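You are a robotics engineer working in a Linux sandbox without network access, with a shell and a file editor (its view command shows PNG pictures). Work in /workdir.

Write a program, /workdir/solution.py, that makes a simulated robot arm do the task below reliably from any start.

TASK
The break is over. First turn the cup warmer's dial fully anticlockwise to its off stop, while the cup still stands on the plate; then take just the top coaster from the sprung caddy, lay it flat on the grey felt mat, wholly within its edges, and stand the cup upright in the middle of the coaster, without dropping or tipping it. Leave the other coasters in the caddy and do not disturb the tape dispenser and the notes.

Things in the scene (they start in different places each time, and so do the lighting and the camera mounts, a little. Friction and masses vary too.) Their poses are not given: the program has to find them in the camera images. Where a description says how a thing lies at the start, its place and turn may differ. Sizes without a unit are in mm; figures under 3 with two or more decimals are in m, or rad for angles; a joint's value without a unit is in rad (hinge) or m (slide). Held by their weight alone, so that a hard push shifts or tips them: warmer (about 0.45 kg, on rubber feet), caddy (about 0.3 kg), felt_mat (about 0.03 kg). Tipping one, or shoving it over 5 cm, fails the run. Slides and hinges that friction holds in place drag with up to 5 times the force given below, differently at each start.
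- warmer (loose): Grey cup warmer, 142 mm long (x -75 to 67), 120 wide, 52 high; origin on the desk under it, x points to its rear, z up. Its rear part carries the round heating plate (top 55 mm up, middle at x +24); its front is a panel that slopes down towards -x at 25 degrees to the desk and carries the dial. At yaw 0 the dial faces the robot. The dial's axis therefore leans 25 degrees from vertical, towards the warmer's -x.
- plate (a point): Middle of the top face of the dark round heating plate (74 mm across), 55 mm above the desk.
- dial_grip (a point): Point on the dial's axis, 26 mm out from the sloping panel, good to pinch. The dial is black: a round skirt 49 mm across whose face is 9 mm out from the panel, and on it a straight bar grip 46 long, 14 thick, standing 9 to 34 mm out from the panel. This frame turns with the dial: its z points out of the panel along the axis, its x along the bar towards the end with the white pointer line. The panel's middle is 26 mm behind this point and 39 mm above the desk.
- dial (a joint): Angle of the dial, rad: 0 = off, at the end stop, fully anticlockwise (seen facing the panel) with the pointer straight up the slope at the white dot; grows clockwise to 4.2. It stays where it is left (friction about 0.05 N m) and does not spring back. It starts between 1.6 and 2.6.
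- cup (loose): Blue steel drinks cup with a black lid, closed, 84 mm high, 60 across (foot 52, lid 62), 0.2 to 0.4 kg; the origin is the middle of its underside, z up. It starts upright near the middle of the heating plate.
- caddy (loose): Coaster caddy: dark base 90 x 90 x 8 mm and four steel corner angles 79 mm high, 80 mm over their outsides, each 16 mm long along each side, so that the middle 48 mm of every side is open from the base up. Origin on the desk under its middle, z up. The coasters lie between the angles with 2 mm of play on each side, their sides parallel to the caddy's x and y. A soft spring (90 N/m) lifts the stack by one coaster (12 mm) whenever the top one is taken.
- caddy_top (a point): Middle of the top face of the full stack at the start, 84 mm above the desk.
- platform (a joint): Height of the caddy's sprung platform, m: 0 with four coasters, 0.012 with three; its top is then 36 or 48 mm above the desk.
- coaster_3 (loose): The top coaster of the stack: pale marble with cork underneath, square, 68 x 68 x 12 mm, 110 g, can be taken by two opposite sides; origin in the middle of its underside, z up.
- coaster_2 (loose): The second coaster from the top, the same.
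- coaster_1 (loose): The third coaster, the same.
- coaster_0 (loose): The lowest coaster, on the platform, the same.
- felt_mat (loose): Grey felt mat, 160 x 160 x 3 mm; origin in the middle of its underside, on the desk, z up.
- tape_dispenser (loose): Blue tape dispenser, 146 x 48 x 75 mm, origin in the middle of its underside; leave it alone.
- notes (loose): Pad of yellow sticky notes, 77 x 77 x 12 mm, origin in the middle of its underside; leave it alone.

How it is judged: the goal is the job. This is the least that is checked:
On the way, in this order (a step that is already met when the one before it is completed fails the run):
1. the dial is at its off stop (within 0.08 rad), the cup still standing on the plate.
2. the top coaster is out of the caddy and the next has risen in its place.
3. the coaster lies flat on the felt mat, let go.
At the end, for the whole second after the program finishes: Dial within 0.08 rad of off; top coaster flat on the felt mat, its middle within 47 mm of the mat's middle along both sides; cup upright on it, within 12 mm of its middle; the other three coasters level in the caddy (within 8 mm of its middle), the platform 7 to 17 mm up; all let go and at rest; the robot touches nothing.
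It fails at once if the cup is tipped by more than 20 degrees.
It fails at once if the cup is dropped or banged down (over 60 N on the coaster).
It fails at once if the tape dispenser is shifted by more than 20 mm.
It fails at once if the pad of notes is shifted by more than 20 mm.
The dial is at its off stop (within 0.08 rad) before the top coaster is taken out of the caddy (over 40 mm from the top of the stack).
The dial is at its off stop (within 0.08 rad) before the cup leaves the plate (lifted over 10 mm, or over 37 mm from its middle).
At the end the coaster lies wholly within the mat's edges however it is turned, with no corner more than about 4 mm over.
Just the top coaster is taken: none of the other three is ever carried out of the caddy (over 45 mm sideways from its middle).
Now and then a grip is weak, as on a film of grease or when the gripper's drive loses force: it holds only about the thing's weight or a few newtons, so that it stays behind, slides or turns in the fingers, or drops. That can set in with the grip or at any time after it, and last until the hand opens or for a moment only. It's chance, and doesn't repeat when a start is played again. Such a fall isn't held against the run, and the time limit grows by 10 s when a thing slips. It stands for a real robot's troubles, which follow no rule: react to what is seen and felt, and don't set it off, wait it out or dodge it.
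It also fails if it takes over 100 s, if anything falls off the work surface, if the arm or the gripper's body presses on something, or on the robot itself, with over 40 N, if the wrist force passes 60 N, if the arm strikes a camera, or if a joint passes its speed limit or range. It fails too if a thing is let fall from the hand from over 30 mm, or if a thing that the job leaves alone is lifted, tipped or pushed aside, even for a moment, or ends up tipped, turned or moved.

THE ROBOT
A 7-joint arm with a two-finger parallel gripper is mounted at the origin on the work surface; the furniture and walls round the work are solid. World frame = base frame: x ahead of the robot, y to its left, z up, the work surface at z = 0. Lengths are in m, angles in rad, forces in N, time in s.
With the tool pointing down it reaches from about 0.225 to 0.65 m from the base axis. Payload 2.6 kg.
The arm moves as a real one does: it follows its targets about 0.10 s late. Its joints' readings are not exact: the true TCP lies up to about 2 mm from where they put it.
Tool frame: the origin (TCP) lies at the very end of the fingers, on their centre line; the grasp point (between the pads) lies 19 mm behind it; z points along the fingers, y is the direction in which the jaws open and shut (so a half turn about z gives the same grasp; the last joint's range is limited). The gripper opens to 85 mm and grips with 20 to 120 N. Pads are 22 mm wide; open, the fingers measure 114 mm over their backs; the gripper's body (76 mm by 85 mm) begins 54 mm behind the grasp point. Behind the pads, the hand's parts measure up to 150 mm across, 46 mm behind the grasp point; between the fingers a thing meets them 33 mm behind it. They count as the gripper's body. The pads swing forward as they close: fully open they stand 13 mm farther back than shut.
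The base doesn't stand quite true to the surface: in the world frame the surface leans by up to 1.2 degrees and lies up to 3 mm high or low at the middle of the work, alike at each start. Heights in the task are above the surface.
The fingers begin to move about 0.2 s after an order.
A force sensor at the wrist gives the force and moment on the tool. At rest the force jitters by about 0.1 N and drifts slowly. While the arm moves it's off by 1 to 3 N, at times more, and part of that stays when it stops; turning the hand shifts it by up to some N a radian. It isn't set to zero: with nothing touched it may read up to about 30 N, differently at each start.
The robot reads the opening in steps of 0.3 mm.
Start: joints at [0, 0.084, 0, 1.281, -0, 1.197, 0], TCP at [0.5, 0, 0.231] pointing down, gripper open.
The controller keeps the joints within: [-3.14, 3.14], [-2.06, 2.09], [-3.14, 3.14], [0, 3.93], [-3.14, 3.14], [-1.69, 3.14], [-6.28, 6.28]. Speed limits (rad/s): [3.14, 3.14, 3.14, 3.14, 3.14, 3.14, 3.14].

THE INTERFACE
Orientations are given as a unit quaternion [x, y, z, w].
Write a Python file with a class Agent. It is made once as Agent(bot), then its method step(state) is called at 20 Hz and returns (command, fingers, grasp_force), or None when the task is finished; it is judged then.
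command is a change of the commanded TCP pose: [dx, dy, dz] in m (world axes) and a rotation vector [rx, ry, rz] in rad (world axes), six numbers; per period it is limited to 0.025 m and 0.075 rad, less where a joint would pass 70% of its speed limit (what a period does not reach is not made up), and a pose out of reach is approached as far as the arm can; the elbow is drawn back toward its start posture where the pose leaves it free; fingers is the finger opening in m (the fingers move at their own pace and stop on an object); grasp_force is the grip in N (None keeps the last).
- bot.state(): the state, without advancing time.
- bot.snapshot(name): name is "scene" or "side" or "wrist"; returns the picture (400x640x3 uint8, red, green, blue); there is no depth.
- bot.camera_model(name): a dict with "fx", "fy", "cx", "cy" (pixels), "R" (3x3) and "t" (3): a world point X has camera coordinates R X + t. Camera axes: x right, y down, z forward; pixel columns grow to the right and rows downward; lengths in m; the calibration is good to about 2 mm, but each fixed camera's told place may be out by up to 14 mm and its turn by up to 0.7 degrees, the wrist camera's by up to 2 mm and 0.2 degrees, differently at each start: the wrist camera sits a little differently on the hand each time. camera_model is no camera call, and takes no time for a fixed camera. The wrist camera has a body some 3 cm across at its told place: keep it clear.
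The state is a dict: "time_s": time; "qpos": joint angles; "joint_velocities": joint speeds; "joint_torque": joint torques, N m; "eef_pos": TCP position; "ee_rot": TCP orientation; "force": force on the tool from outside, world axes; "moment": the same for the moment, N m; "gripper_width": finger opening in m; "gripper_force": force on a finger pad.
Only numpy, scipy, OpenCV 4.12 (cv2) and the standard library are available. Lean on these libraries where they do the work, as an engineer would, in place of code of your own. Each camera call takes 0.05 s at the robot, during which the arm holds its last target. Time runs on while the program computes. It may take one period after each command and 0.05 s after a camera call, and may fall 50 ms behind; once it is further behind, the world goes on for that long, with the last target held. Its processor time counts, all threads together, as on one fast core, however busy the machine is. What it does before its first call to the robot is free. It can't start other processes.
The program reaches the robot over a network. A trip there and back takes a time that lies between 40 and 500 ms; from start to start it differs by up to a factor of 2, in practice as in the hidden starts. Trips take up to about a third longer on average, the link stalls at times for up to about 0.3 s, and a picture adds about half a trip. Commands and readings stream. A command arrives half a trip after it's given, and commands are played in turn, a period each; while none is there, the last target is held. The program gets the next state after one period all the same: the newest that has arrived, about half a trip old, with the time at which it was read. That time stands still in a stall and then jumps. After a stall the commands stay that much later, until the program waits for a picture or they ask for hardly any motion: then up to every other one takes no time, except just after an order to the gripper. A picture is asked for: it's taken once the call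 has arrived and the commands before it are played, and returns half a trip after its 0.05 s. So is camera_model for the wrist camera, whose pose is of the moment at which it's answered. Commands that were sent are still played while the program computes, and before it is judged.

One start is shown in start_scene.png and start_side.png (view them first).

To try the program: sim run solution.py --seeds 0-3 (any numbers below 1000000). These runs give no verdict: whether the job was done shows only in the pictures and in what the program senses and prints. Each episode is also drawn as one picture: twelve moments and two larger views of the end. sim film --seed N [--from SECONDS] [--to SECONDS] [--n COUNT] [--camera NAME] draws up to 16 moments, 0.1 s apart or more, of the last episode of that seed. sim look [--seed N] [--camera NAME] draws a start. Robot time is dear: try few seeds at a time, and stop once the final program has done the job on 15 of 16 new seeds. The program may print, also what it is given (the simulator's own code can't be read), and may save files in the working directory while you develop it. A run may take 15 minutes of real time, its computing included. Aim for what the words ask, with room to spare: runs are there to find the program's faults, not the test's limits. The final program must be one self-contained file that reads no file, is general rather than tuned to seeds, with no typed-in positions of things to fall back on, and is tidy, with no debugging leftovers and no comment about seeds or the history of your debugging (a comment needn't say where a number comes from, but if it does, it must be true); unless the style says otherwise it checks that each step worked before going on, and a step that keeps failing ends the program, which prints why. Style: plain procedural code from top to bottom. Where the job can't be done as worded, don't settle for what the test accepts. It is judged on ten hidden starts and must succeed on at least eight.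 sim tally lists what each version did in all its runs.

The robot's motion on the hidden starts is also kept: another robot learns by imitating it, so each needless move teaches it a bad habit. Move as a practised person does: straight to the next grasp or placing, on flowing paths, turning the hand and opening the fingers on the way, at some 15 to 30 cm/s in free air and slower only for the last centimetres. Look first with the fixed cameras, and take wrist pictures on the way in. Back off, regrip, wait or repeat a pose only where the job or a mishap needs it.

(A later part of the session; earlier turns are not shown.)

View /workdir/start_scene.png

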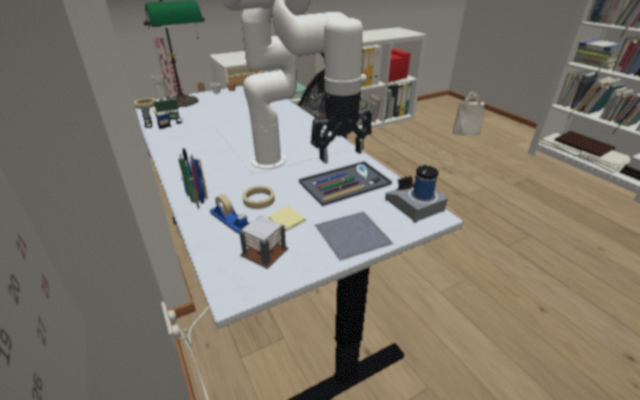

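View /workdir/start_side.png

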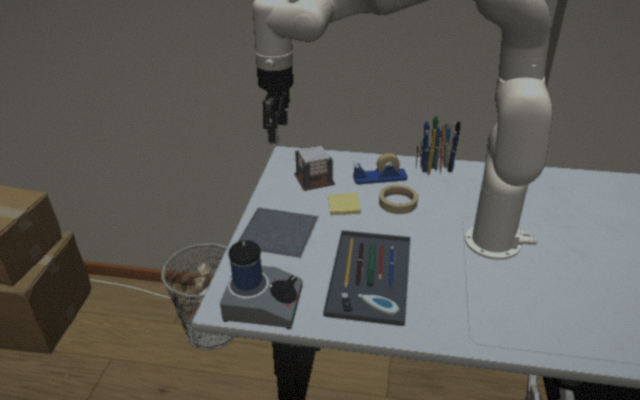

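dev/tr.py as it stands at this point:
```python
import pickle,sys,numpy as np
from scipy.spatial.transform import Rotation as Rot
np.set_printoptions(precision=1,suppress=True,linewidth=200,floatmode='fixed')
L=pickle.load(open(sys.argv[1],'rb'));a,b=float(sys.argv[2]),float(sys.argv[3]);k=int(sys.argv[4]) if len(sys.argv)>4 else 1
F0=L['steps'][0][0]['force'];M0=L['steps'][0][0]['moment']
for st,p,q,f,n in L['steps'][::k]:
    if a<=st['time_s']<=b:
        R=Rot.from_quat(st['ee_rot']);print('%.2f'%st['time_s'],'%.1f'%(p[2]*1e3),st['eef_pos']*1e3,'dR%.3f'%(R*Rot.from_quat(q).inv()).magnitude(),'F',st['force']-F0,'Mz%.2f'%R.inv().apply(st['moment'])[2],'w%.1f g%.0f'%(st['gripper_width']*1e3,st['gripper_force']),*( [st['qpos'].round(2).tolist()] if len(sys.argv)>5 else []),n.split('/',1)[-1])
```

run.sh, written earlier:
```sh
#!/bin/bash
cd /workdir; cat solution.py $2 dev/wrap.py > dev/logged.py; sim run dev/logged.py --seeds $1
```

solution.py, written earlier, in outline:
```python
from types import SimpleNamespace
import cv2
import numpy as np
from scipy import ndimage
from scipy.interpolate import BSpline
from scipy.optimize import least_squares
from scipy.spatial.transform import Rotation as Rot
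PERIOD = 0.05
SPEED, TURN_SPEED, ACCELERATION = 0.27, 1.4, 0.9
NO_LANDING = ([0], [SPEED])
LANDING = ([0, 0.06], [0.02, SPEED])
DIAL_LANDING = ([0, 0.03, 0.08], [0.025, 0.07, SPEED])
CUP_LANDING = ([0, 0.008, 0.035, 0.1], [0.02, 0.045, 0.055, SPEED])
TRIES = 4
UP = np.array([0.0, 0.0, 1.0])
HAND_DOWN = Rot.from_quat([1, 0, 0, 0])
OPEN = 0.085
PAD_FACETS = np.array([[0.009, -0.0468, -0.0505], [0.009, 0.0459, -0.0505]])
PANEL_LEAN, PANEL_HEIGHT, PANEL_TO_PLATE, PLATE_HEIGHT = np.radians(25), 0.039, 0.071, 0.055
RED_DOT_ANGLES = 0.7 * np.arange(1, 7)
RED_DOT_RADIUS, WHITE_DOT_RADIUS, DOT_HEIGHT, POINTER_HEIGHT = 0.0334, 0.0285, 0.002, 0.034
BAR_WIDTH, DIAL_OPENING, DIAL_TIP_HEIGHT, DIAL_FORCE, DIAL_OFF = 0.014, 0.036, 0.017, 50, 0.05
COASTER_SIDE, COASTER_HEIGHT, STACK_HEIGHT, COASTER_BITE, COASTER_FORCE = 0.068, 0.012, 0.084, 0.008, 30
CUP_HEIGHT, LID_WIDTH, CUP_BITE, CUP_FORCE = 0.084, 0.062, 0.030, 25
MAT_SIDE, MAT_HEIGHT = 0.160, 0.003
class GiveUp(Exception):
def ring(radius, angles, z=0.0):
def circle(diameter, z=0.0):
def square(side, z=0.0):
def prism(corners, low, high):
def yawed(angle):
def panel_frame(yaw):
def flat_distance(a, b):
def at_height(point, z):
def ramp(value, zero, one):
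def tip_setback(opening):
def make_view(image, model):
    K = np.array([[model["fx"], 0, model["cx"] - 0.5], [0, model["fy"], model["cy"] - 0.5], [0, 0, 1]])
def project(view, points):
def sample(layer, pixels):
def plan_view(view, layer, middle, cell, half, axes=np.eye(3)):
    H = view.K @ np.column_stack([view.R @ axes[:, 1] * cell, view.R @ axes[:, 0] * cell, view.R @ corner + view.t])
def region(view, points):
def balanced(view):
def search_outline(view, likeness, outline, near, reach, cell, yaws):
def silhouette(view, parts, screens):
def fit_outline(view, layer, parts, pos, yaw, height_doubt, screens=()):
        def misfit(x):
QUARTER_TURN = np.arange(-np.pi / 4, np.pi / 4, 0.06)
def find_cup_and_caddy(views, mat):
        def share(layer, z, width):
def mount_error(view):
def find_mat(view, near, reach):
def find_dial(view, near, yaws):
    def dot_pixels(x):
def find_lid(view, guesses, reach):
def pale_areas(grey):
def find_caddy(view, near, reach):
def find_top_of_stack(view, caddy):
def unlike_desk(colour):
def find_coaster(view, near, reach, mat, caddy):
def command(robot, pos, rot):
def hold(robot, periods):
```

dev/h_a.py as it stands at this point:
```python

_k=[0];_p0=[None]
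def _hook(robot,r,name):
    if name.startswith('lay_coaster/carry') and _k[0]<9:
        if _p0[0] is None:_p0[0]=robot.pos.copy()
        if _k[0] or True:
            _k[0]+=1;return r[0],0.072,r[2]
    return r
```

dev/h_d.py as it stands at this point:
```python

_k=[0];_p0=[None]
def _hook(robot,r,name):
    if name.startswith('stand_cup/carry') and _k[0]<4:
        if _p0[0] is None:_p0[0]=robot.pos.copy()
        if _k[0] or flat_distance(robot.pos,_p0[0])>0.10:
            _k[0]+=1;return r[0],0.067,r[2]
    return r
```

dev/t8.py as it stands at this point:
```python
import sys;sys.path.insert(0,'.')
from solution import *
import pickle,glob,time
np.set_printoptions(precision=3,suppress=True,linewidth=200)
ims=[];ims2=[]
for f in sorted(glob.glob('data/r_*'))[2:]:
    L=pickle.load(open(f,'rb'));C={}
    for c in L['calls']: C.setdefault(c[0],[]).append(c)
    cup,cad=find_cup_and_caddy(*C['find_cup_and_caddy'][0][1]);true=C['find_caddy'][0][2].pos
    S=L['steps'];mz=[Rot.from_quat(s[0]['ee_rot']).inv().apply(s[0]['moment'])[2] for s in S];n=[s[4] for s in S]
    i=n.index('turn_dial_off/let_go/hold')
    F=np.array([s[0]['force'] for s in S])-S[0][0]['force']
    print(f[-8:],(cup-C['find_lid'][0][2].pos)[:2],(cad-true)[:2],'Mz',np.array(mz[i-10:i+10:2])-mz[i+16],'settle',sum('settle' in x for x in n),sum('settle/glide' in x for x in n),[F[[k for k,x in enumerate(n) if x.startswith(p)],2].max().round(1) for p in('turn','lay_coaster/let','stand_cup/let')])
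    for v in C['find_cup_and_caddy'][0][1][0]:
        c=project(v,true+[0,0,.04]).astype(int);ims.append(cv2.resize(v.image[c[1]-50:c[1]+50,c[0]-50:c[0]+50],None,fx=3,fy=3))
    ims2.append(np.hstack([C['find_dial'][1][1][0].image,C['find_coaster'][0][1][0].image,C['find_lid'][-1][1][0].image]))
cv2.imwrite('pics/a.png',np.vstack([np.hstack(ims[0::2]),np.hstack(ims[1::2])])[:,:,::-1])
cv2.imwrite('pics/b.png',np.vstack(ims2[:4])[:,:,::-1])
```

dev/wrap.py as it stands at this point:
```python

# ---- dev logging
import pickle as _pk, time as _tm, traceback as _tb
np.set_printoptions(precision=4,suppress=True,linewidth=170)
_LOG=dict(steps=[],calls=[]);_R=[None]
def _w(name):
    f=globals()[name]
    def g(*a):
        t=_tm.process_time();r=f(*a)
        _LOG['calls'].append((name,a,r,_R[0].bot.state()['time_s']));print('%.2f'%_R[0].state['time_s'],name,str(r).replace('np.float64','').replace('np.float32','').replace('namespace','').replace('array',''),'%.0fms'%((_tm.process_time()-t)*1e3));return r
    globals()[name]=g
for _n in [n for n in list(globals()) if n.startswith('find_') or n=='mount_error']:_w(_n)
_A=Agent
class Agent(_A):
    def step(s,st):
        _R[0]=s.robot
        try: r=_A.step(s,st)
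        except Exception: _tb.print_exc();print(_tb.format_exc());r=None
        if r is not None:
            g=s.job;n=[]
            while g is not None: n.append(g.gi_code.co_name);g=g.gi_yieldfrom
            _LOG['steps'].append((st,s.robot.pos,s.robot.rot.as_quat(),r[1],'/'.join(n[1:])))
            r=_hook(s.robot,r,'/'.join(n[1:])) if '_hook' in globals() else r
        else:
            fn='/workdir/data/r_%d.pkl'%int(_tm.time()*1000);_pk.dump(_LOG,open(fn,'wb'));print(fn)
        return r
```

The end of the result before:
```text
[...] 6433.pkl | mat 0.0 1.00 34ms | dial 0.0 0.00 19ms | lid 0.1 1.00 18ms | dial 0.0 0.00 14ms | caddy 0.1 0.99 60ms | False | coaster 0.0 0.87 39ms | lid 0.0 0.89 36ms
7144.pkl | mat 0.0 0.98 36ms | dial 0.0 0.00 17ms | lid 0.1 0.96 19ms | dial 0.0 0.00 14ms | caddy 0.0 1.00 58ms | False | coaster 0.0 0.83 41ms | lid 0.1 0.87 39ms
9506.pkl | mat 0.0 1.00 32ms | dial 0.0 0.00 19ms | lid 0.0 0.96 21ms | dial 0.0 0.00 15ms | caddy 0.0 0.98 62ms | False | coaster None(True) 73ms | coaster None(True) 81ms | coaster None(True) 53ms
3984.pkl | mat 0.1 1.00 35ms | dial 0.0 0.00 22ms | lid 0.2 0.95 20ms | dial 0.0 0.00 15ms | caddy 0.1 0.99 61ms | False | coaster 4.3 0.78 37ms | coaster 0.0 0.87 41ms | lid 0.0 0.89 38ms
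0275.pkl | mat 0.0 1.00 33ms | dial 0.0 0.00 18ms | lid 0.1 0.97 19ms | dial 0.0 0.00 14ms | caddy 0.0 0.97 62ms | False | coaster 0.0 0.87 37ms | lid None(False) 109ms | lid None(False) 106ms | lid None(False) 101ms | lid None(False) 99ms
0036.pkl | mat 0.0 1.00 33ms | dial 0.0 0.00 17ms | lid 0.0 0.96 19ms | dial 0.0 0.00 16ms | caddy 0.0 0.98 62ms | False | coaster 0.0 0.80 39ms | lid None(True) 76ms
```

```bash
cd /workdir; sed -i 's/^        _R\[0\]=s.robot/        _R[0]=s.robot\n        if "_spoof" in globals(): st=_spoof(dict(st))/' dev/wrap.py
cat > dev/h_a.py <<'E'

# coaster left behind, dial let go half way, then cup left behind (fingers felt as sliding)
_k=dict(a=0,c=0,d=0)
def _hook(robot,r,name):
    if name.startswith('lay_coaster/carry') and _k['a']<7: _k['a']+=1;return r[0],0.069,r[2]
    if name.startswith('stand_cup/carry') and _k['c']<9: _k['c']+=1;return r[0],0.063,r[2]
    if name=='turn_dial_off/glide' and _k['d']<100:
        _k['d']+=1
        if _k['d']>18: return r[0],0.056,r[2]
    if name=='turn_dial_off/let_go/hold': _k['d']=100
    return r
def _spoof(st):
    if 0.0605<st['gripper_width']<0.066 and _k['c']: st['gripper_width']=0.061;st['gripper_force']=max(st['gripper_force'],5)
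    return st
E
mk(){ cat > dev/h_$1.py <<E

_k=[0];_p0=[None]
def _hook(robot,r,name):
    if name.startswith('$2/carry') and _k[0]<$4:
        if _p0[0] is None:_p0[0]=robot.pos.copy()
        if _k[0] or $3:
            _k[0]+=1;return r[0],$5,r[2]
    return r
E
}
mk b lay_coaster "flat_distance(robot.pos,_p0[0])>0.045" 3 0.072
mk e lay_coaster "robot.pos[2]-_p0[0][2]>0.021" 3 0.072
for x in "a 16" "b 10" "e 14"; do set -- $x; dev/run.sh $2 dev/h_$1.py | grep -v -e mount_error -e find_mat -e find_cup_; done
```

```text
seed 16: ran (34.34 s, 0.24 s of it while the program computed)
  peaks (forces smoothed over 0.04 s; joint_speed as a share of its limit): {'wrist_N': 22.08, 'joint_speed': 0.42}
  printed:
    2.93 find_dial (pos=([ 0.4275, -0.2833,  0.038 ]), yaw=(-0.06691850091291261), angle=(1.678882785217118)) 28ms
    2.93 find_lid (pos=([ 0.5003, -0.2845,  0.1355]), yaw=(-0.024606696291497573), support=(0.9736842105263158)) 26ms
    6.83 find_dial (pos=([ 0.428 , -0.2827,  0.0361]), yaw=(-0.05559520280743022), angle=(0.47141873633811526)) 17ms
    The dial is not seen to be off; looking again.
    7.78 find_dial (pos=([ 0.4271, -0.2822,  0.0368]), yaw=(-0.06828940378078142), angle=(0.4812864076807258)) 17ms
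    11.89 find_dial (pos=([ 0.4284, -0.282 ,  0.0373]), yaw=(-0.060593003741348926), angle=(0.01850006826714313)) 17ms
    15.16 find_caddy (pos=([0.5171, 0.2246, 0.003 ]), yaw=(-0.12593554422598352), support=(0.97)) 71ms
    The coaster is not where it should be; looking for it.
    18.41 find_caddy (pos=([0.5166, 0.2242, 0.0024]), yaw=(-0.12692580173634424), support=(1.0)) 61ms
    18.41 find_top_of_stack (pos=([0.5166, 0.2242, 0.0864]), yaw=(-0.12692580173634424), askew=False) 42ms
    22.42 find_coaster (pos=([0.4834, 0.0363, 0.0156]), yaw=(-0.1253981633974477), score=(0.86913824)) 43ms
    27.12 find_lid (pos=([ 0.4992, -0.2813,  0.1358]), yaw=(0.13428452509399877), support=(0.7894736842105263)) 59ms
    The cup is not in the middle of the coaster; fetching it again.
    32.93 find_lid None 84ms
    Stopped: the cup is not to be found standing upright
    /workdir/data/r_1799214518097.pkl
seed 16 drawn, picture: /workdir/pics/film_27_16.png
1 run
seed 10: ran (28.02 s, 0.29 s of it while the program computed)
  peaks (forces smoothed over 0.04 s; joint_speed as a share of its limit): {'wrist_N': 6.05, 'joint_speed': 0.44}
  printed:
    2.79 find_dial (pos=([ 0.4543, -0.2059,  0.0387]), yaw=(-0.16575852616249834), angle=(2.396319168678204)) 25ms
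    2.79 find_lid (pos=([ 0.5262, -0.2154,  0.1373]), yaw=(-0.04060883152575336), support=(0.971830985915493)) 24ms
    9.19 find_dial (pos=([ 0.4549, -0.2052,  0.0384]), yaw=(-0.15398509476440767), angle=(0.024135304665255264)) 17ms
    12.03 find_caddy (pos=([0.5334, 0.2061, 0.0021]), yaw=(0.32524969531787673), support=(0.98)) 73ms
    The coaster is not where it should be; looking for it.
    15.94 find_coaster (pos=([0.5081, 0.1024, 0.0158]), yaw=(0.47460183660255284), score=(0.34698534)) 41ms
    19.76 find_coaster (pos=([0.481 , 0.0223, 0.0158]), yaw=(0.47460183660255284), score=(0.84844565)) 55ms
    26.61 find_lid (pos=([0.4774, 0.0206, 0.0973]), yaw=(-0.030400543483159626), support=(0.8947368421052632)) 46ms
    Done: the dial is off and the cup stands on the coaster on the mat.
    /workdir/data/r_1799214544259.pkl
seed 10 drawn, picture: /workdir/pics/film_28_10.png
1 run
seed 14: ran (25.03 s, 0.37 s of it while the program computed)
  peaks (forces smoothed over 0.04 s; joint_speed as a share of its limit): {'wrist_N': 4.11, 'joint_speed': 0.66}
  printed:
    2.91 find_dial (pos=([0.4691, 0.1998, 0.0438]), yaw=(0.18709640538618894), angle=(1.8141406355196799)) 20ms
    2.91 find_lid (pos=([0.5394, 0.2119, 0.1433]), yaw=(0.07553704702599881), support=(0.9605263157894737)) 21ms
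    7.53 find_dial (pos=([0.4699, 0.2   , 0.0423]), yaw=(0.19619692054912258), angle=(0.014413819539943503)) 16ms
    10.17 find_caddy (pos=([ 0.5151, -0.1464, -0.001 ]), yaw=(0.033977179935850005), support=(0.9797979797979798)) 69ms
    The coaster is not where it should be; looking for it.
    13.32 find_caddy (pos=([ 0.5156, -0.1411,  0.0082]), yaw=(0.038020973132374944), support=(0.5777777777777777)) 64ms
    13.32 find_top_of_stack (pos=([ 0.4856, -0.1131,  0.0972]), yaw=(-0.18539816339744775), askew=True) 39ms
    The coaster is not where it should be; looking for it.
    16.18 find_caddy None 69ms
    16.18 find_top_of_stack (pos=([ 0.4776, -0.1081,  0.0972]), yaw=(-0.18539816339744775), askew=True) 46ms
    The coaster is not where it should be; looking for it.
    18.93 find_coaster None 41ms
    20.72 find_coaster None 44ms
    23.61 find_coaster None 43ms
    Stopped: the fallen coaster is not to be found lying flat
    /workdir/data/r_1799214568683.pkl
seed 14 drawn, picture: /workdir/pics/film_29_14.png
1 run
```

```bash
cd /workdir; cat > dev/v.py <<'E'
import sys;sys.path.insert(0,'.')
from solution import *
import pickle
ims=[]
for spec in sys.argv[1:]:
    f,n,i=spec.split(':');import glob
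    L=pickle.load(open(glob.glob('data/r_*%s.pkl'%f)[0],'rb'));c=[c for c in L['calls'] if c[0]=='find_'+n][int(i)];v=c[1][0];im=v.image.copy();r=c[2]
    if r is not None:
        sh=circle(.06) if n=='lid' else square(.08,.079) if n=='caddy' else square(.068)
        cv2.polylines(im,[project(v,yawed(r.yaw).apply(sh)+r.pos).round().astype('i4')],True,(255,0,0))
    ims.append(im)
while len(ims)%3: ims.append(ims[0]*0)
cv2.imwrite('pics/a.png',np.vstack([np.hstack(ims[i:i+3]) for i in range(0,len(ims),3)])[:,:,::-1])
E
python3 dev/v.py 8097:lid:1 8097:lid:2 4259:coaster:0 8683:caddy:1 8683:top_of_stack:0 8683:top_of_stack:1 8683:coaster:0 8683:coaster:1 3984:coaster:0; python3 dev/tr.py data/r_1799214518097.pkl 27.5 32.5 2
```

View /workdir/pics/a.png

```text
27.52 125.5 [ 500.0 -275.0  162.8] dR0.002 F [-0.0  0.2  1.1] Mz-0.06 w85.0 g0 reach_in/glide
27.62 115.3 [ 499.8 -281.3  150.8] dR0.004 F [ 0.7 -0.2  1.3] Mz-0.06 w85.0 g0 reach_in/glide
27.73 108.6 [ 499.2 -282.0  133.5] dR0.002 F [-0.1  0.4  0.5] Mz-0.06 w85.0 g0 reach_in/glide
27.82 104.1 [ 498.8 -281.4  120.7] dR0.002 F [ 0.3  0.3 -0.7] Mz-0.06 w85.0 g0 reach_in/glide
27.91 101.2 [ 498.8 -281.2  112.3] dR0.002 F [-0.4  0.4  0.2] Mz-0.06 w85.0 g0 reach_in/glide
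28.02 100.2 [ 498.9 -281.2  105.8] dR0.001 F [-0.6  0.5 -0.1] Mz-0.06 w85.0 g0 grip/hold
28.12 100.2 [ 499.0 -281.3  102.3] dR0.001 F [ 0.1 -0.1 -0.5] Mz-0.06 w85.0 g0 grip/hold
28.23 100.2 [ 499.0 -281.2  100.2] dR0.001 F [-0.2 -0.2 -0.0] Mz-0.05 w85.0 g0 grip/hold
28.32 100.2 [ 499.1 -281.3   99.9] dR0.001 F [-0.1  0.3  0.4] Mz-0.06 w85.0 g0 grip/hold
28.42 100.2 [ 499.2 -281.3  100.1] dR0.000 F [-0.2 -0.1  0.1] Mz-0.06 w74.9 g0 grip/hold
28.52 101.8 [ 499.3 -281.5  100.3] dR0.000 F [-1.2  0.4  1.8] Mz-0.06 w61.0 g27 carry/glide
28.62 111.6 [ 499.4 -281.5  100.4] dR0.001 F [ 0.2 -0.4  0.7] Mz-0.05 w61.0 g28 carry/glide
28.71 127.1 [ 499.3 -281.4  100.5] dR0.000 F [ 0.2 -0.3 -2.4] Mz-0.06 w61.0 g28 carry/glide
28.82 135.1 [ 498.0 -280.7  103.8] dR0.005 F [-0.0  0.7 -4.9] Mz-0.06 w61.0 g28 carry/glide
28.91 137.8 [ 497.8 -280.5  114.6] dR0.006 F [ 0.5  0.1 -4.4] Mz-0.05 w61.0 g28 carry/glide
29.02 139.8 [ 498.8 -281.1  129.5] dR0.002 F [ 0.3 -0.1 -3.0] Mz-0.05 w61.0 g28 carry/glide
29.12 141.3 [ 499.0 -279.9  135.9] dR0.001 F [-0.2 -1.3 -2.3] Mz-0.05 w61.0 g28 carry/glide
29.23 142.3 [ 497.9 -270.2  138.1] dR0.003 F [ 0.5 -0.8 -2.1] Mz-0.06 w61.0 g28 carry/glide
29.32 142.8 [ 496.8 -251.2  139.5] dR0.004 F [ 0.1 -1.3 -3.4] Mz-0.06 w61.0 g28 carry/glide
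29.42 143.1 [ 495.7 -227.5  140.6] dR0.003 F [-1.2 -0.8 -2.6] Mz-0.06 w61.0 g28 carry/glide
29.52 143.2 [ 494.6 -200.1  141.4] dR0.003 F [ 0.3 -0.1 -3.9] Mz-0.06 w61.0 g28 carry/glide
29.62 143.1 [ 493.2 -170.8  141.9] dR0.003 F [-0.8  0.5 -2.9] Mz-0.06 w61.0 g28 carry/glide
29.72 142.5 [ 491.9 -146.2  142.1] dR0.003 F [ 0.5  0.2 -2.9] Mz-0.06 w61.0 g28 carry/glide
29.82 141.3 [ 490.6 -119.4  142.2] dR0.003 F [-0.7  1.0 -3.0] Mz-0.06 w61.0 g28 carry/glide
29.93 139.1 [489.2 -90.4 141.9] dR0.003 F [ 0.9 -0.1 -2.8] Mz-0.05 w61.0 g28 carry/glide
30.02 135.3 [487.9 -63.6 141.1] dR0.002 F [ 0.5  0.5 -3.1] Mz-0.05 w61.0 g28 carry/glide
30.12 129.6 [486.6 -36.9 139.4] dR0.002 F [-0.5  0.0 -3.2] Mz-0.06 w61.0 g28 carry/glide
30.22 121.5 [485.4 -12.5 136.9] dR0.002 F [-0.2 -0.2 -3.0] Mz-0.06 w61.0 g28 carry/glide
30.32 112.2 [484.1  13.5 131.8] dR0.002 F [ 0.2  0.9 -3.4] Mz-0.07 w61.0 g28 carry/glide
30.42 103.8 [483.3  29.0 125.7] dR0.003 F [-0.7  1.4 -2.7] Mz-0.06 w61.0 g28 carry/glide
30.52 97.7 [482.8  36.7 117.2] dR0.004 F [-0.8  0.8 -1.8] Mz-0.06 w61.0 g28 carry/glide
30.62 92.3 [482.6  37.2 107.8] dR0.003 F [-0.7 -1.3 -3.0] Mz-0.06 w61.0 g28 carry/glide
30.72 87.2 [482.4  36.6 100.1] dR0.004 F [-0.5 -0.5 -3.3] Mz-0.06 w61.0 g28 carry/glide
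30.82 82.2 [482.4  36.3  94.3] dR0.003 F [-0.3 -0.5 -2.9] Mz-0.06 w61.0 g28 carry/glide
30.93 77.5 [482.6  36.3  88.7] dR0.003 F [-1.1 -0.4 -3.4] Mz-0.06 w61.0 g28 carry/glide
31.02 72.9 [482.6  36.3  84.2] dR0.003 F [ 0.2 -0.2 -3.5] Mz-0.06 w61.0 g28 carry/glide
31.12 68.7 [482.6  36.3  78.9] dR0.003 F [ 0.2 -0.1 -3.2] Mz-0.05 w61.0 g28 carry/glide
31.23 65.7 [482.6  36.3  74.2] dR0.003 F [ 0.2  0.2 -3.2] Mz-0.06 w61.0 g28 carry/glide
31.32 63.4 [482.6  36.3  70.1] dR0.003 F [-0.3 -0.0 -3.5] Mz-0.06 w61.0 g28 carry/glide
31.43 63.4 [482.5  36.3  66.2] dR0.003 F [-0.2 -0.2 -2.8] Mz-0.06 w61.0 g28 carry
31.52 61.9 [482.5  36.3  63.7] dR0.003 F [ 0.3  0.0 -3.4] Mz-0.06 w61.0 g28 carry
31.62 61.9 [483.0  36.2  63.1] dR0.001 F [-0.3  0.1 -2.1] Mz-0.06 w61.0 g28 let_go/hold
31.73 61.9 [483.3  36.2  62.9] dR0.000 F [-2.7 -0.7  7.1] Mz-0.06 w61.0 g29 let_go/hold
31.82 61.9 [483.9  36.1  63.0] dR0.002 F [-3.7 -0.7  7.5] Mz-0.05 w61.0 g29 let_go/hold
31.93 61.9 [483.8  36.2  62.7] dR0.001 F [-0.2  0.2  0.5] Mz-0.04 w61.0 g5 let_go/hold
32.02 66.6 [483.5  36.3  62.2] dR0.000 F [-0.0 -0.2  0.3] Mz-0.06 w78.1 g0 look_down_on/glide
32.12 79.1 [483.4  36.3  62.0] dR0.000 F [-0.2  0.0  0.2] Mz-0.06 w85.0 g0 look_down_on/glide
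32.22 99.3 [483.1  36.3  63.3] dR0.001 F [ 0.2 -0.6 -0.4] Mz-0.06 w85.0 g0 look_down_on/glide
32.32 118.9 [482.6  36.3  70.7] dR0.003 F [ 0.0 -0.2 -0.7] Mz-0.05 w85.0 g0 look_down_on/glide
32.42 130.7 [482.5  36.2  86.1] dR0.004 F [ 0.4  0.4 -1.3] Mz-0.06 w85.0 g0 look_down_on/glide
```

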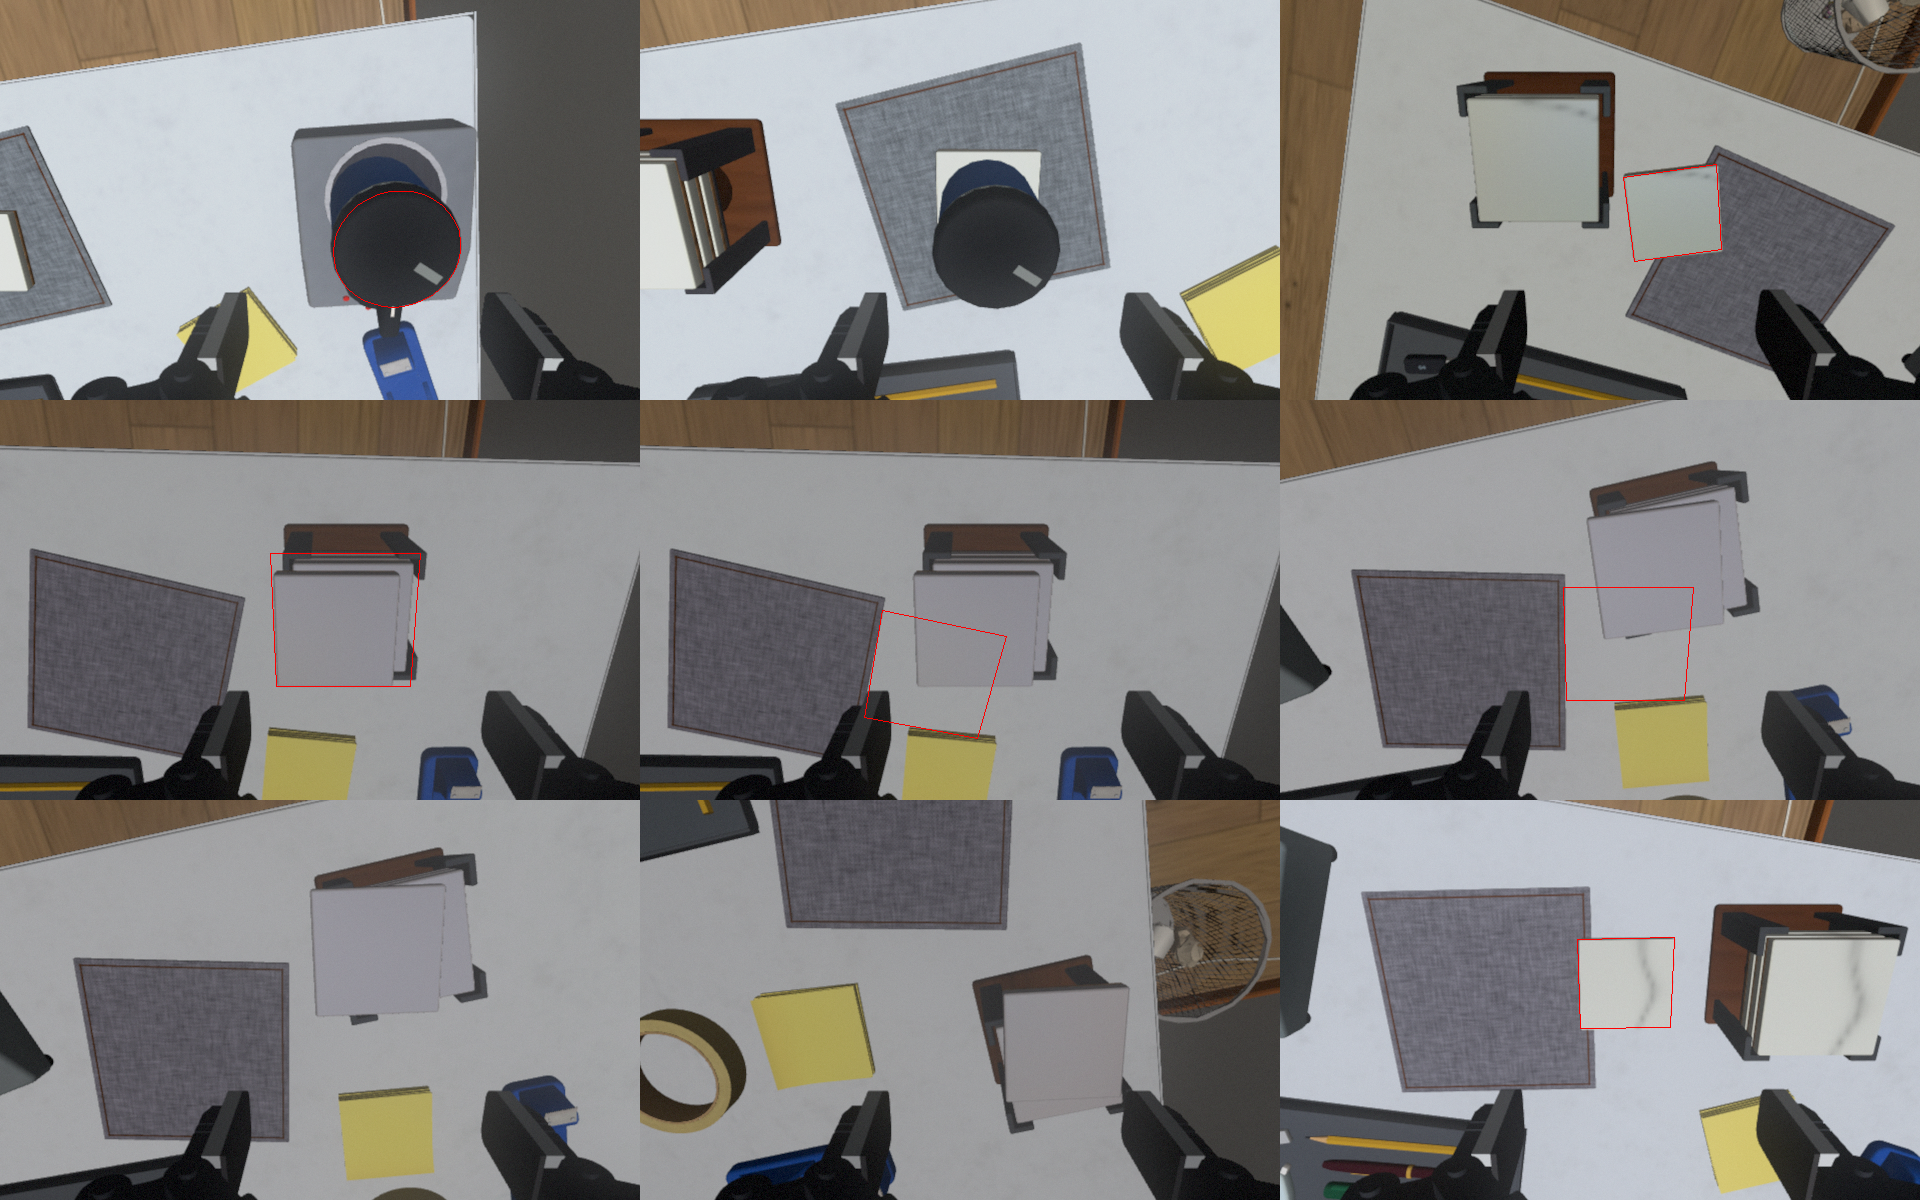

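```bash
cd /workdir; cat > dev/t12.py <<'E'
import sys;sys.path.insert(0,'.')
import solution as S
from solution import *
import pickle,glob,time
np.set_printoptions(precision=4,suppress=True,linewidth=200)
L=pickle.load(open(glob.glob('data/r_*8097.pkl')[0],'rb'));c=[c for c in L['calls'] if c[0]=='find_lid'][2]
fo=S.fit_outline
def g(*a): r=fo(*a);print(a[3],r);return r
S.fit_outline=g;find_lid(*c[1]);S.fit_outline=fo
v=c[1][0];r,_,b=balanced(v);print((b-r)[165:185:4,350],np.maximum(r,b)[165:260:8,350])
def plain(view,near):
    ch=balanced(view);blur=0.0008*view.K[0,0]/(view.R@near+view.t)[2]
    sm=cv2.GaussianBlur(np.dstack(ch),(0,0),blur)
    slope=np.sqrt((cv2.Sobel(sm,-1,1,0)**2+cv2.Sobel(sm,-1,0,1)**2).mean(2))*blur/8
    return ramp(sm.min(2),0.55,0.7)*ramp(slope,0.010,0.005)
ims=[]
for f in sorted(glob.glob('data/r_*')):
    L=pickle.load(open(f,'rb'));o=[]
    for n,a,r,t in L['calls']:
        if n=='find_coaster' and len(a)==5: near,reach=a[1],a[2];ref=r and r.pos
        elif n=='find_caddy': near,reach=a[1]+.084*UP,.045;ref=r and r.pos+.084*UP
        elif n=='find_top_of_stack': near,reach=r.pos*[1,1,0]*0+np.r_[a[1].pos[:2],.09],.045;ref=None
        else: continue
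        v=a[0];P=plain(v,near);q=search_outline(v,P,square(.064),near,reach,.001,QUARTER_TURN)
        o.append('%s %.2f %s'%(n[5:9],q.score,'-' if ref is None else '%.1f'%(flat_distance(q.pos,ref)*1e3)))
        if ref is None or flat_distance(q.pos,ref)>.003 or q.score<.3:
            im=cv2.cvtColor((P*255).astype('u1'),cv2.COLOR_GRAY2BGR);cv2.polylines(im,[project(v,yawed(q.yaw).apply(square(.068))+q.pos).round().astype('i4')],True,(0,0,255));cv2.putText(im,f[-8:]+o[-1],(5,20),0,.6,(255,0,0),2);ims.append(im)
    print(f[-8:],*o,sep=' | ')
while len(ims)%3: ims.append(ims[0]*0)
ims=ims[-15:]
cv2.imwrite('pics/a.png',np.vstack([np.hstack(ims[i:i+3]) for i in range(0,len(ims),3)]))
E
python3 dev/t12.py
```

View /workdir/pics/a.png

```text
[ 0.4189 -0.0327  0.0996] namespace(pos=array([ 0.4198, -0.0285,  0.1034]), yaw=np.float64(0.1117512897115683), support=np.float64(0.1875))
[0.4294 0.1053 0.0996] namespace(pos=array([0.43  , 0.1011, 0.0979]), yaw=np.float64(-0.09422289209451719), support=np.float64(0.20967741935483872))
[0.4204 0.1053 0.0876] namespace(pos=array([0.4278, 0.1022, 0.0947]), yaw=np.float64(0.0532650805816012), support=np.float64(0.20634920634920634))
[ 0.4144 -0.0327  0.0876] namespace(pos=array([ 0.4109, -0.0344,  0.0893]), yaw=np.float64(0.3787013596262353), support=np.float64(0.208955223880597))
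[0.2338 0.2346 0.2397 0.2397 0.2338] [0.273  0.273  0.273  0.1001 0.1103 0.1459 0.1357 0.1306 0.1103 0.1306 0.1103 0.1103]
Traceback (most recent call last):
  File "/workdir/dev/t12.py", line 24, in <module>
    v=a[0];P=plain(v,near);q=search_outline(v,P,square(.064),near,reach,.001,QUARTER_TURN)
                             ~~~~~~~~~~~~~~^^^^^^^^^^^^^^^^^^^^^^^^^^^^^^^^^^^^^^^^^^^^^^^
  File "/workdir/solution.py", line 137, in search_outline
    score = cv2.matchTemplate(plan, 3 * inside / inside.sum() - band / band.sum(), cv2.TM_CCORR) - 2
            ~~~~~~~~~~~~~~~~~^^^^^^^^^^^^^^^^^^^^^^^^^^^^^^^^^^^^^^^^^^^^^^^^^^^^^^^^^^^^^^^^^^^
cv2.error: OpenCV(4.12.0) /io/opencv/modules/imgproc/src/templmatch.cpp:1168: error: (-215:Assertion failed) (depth == CV_8U || depth == CV_32F) && type == _templ.type() && _img.dims() <= 2 in function 'matchTemplate'
```

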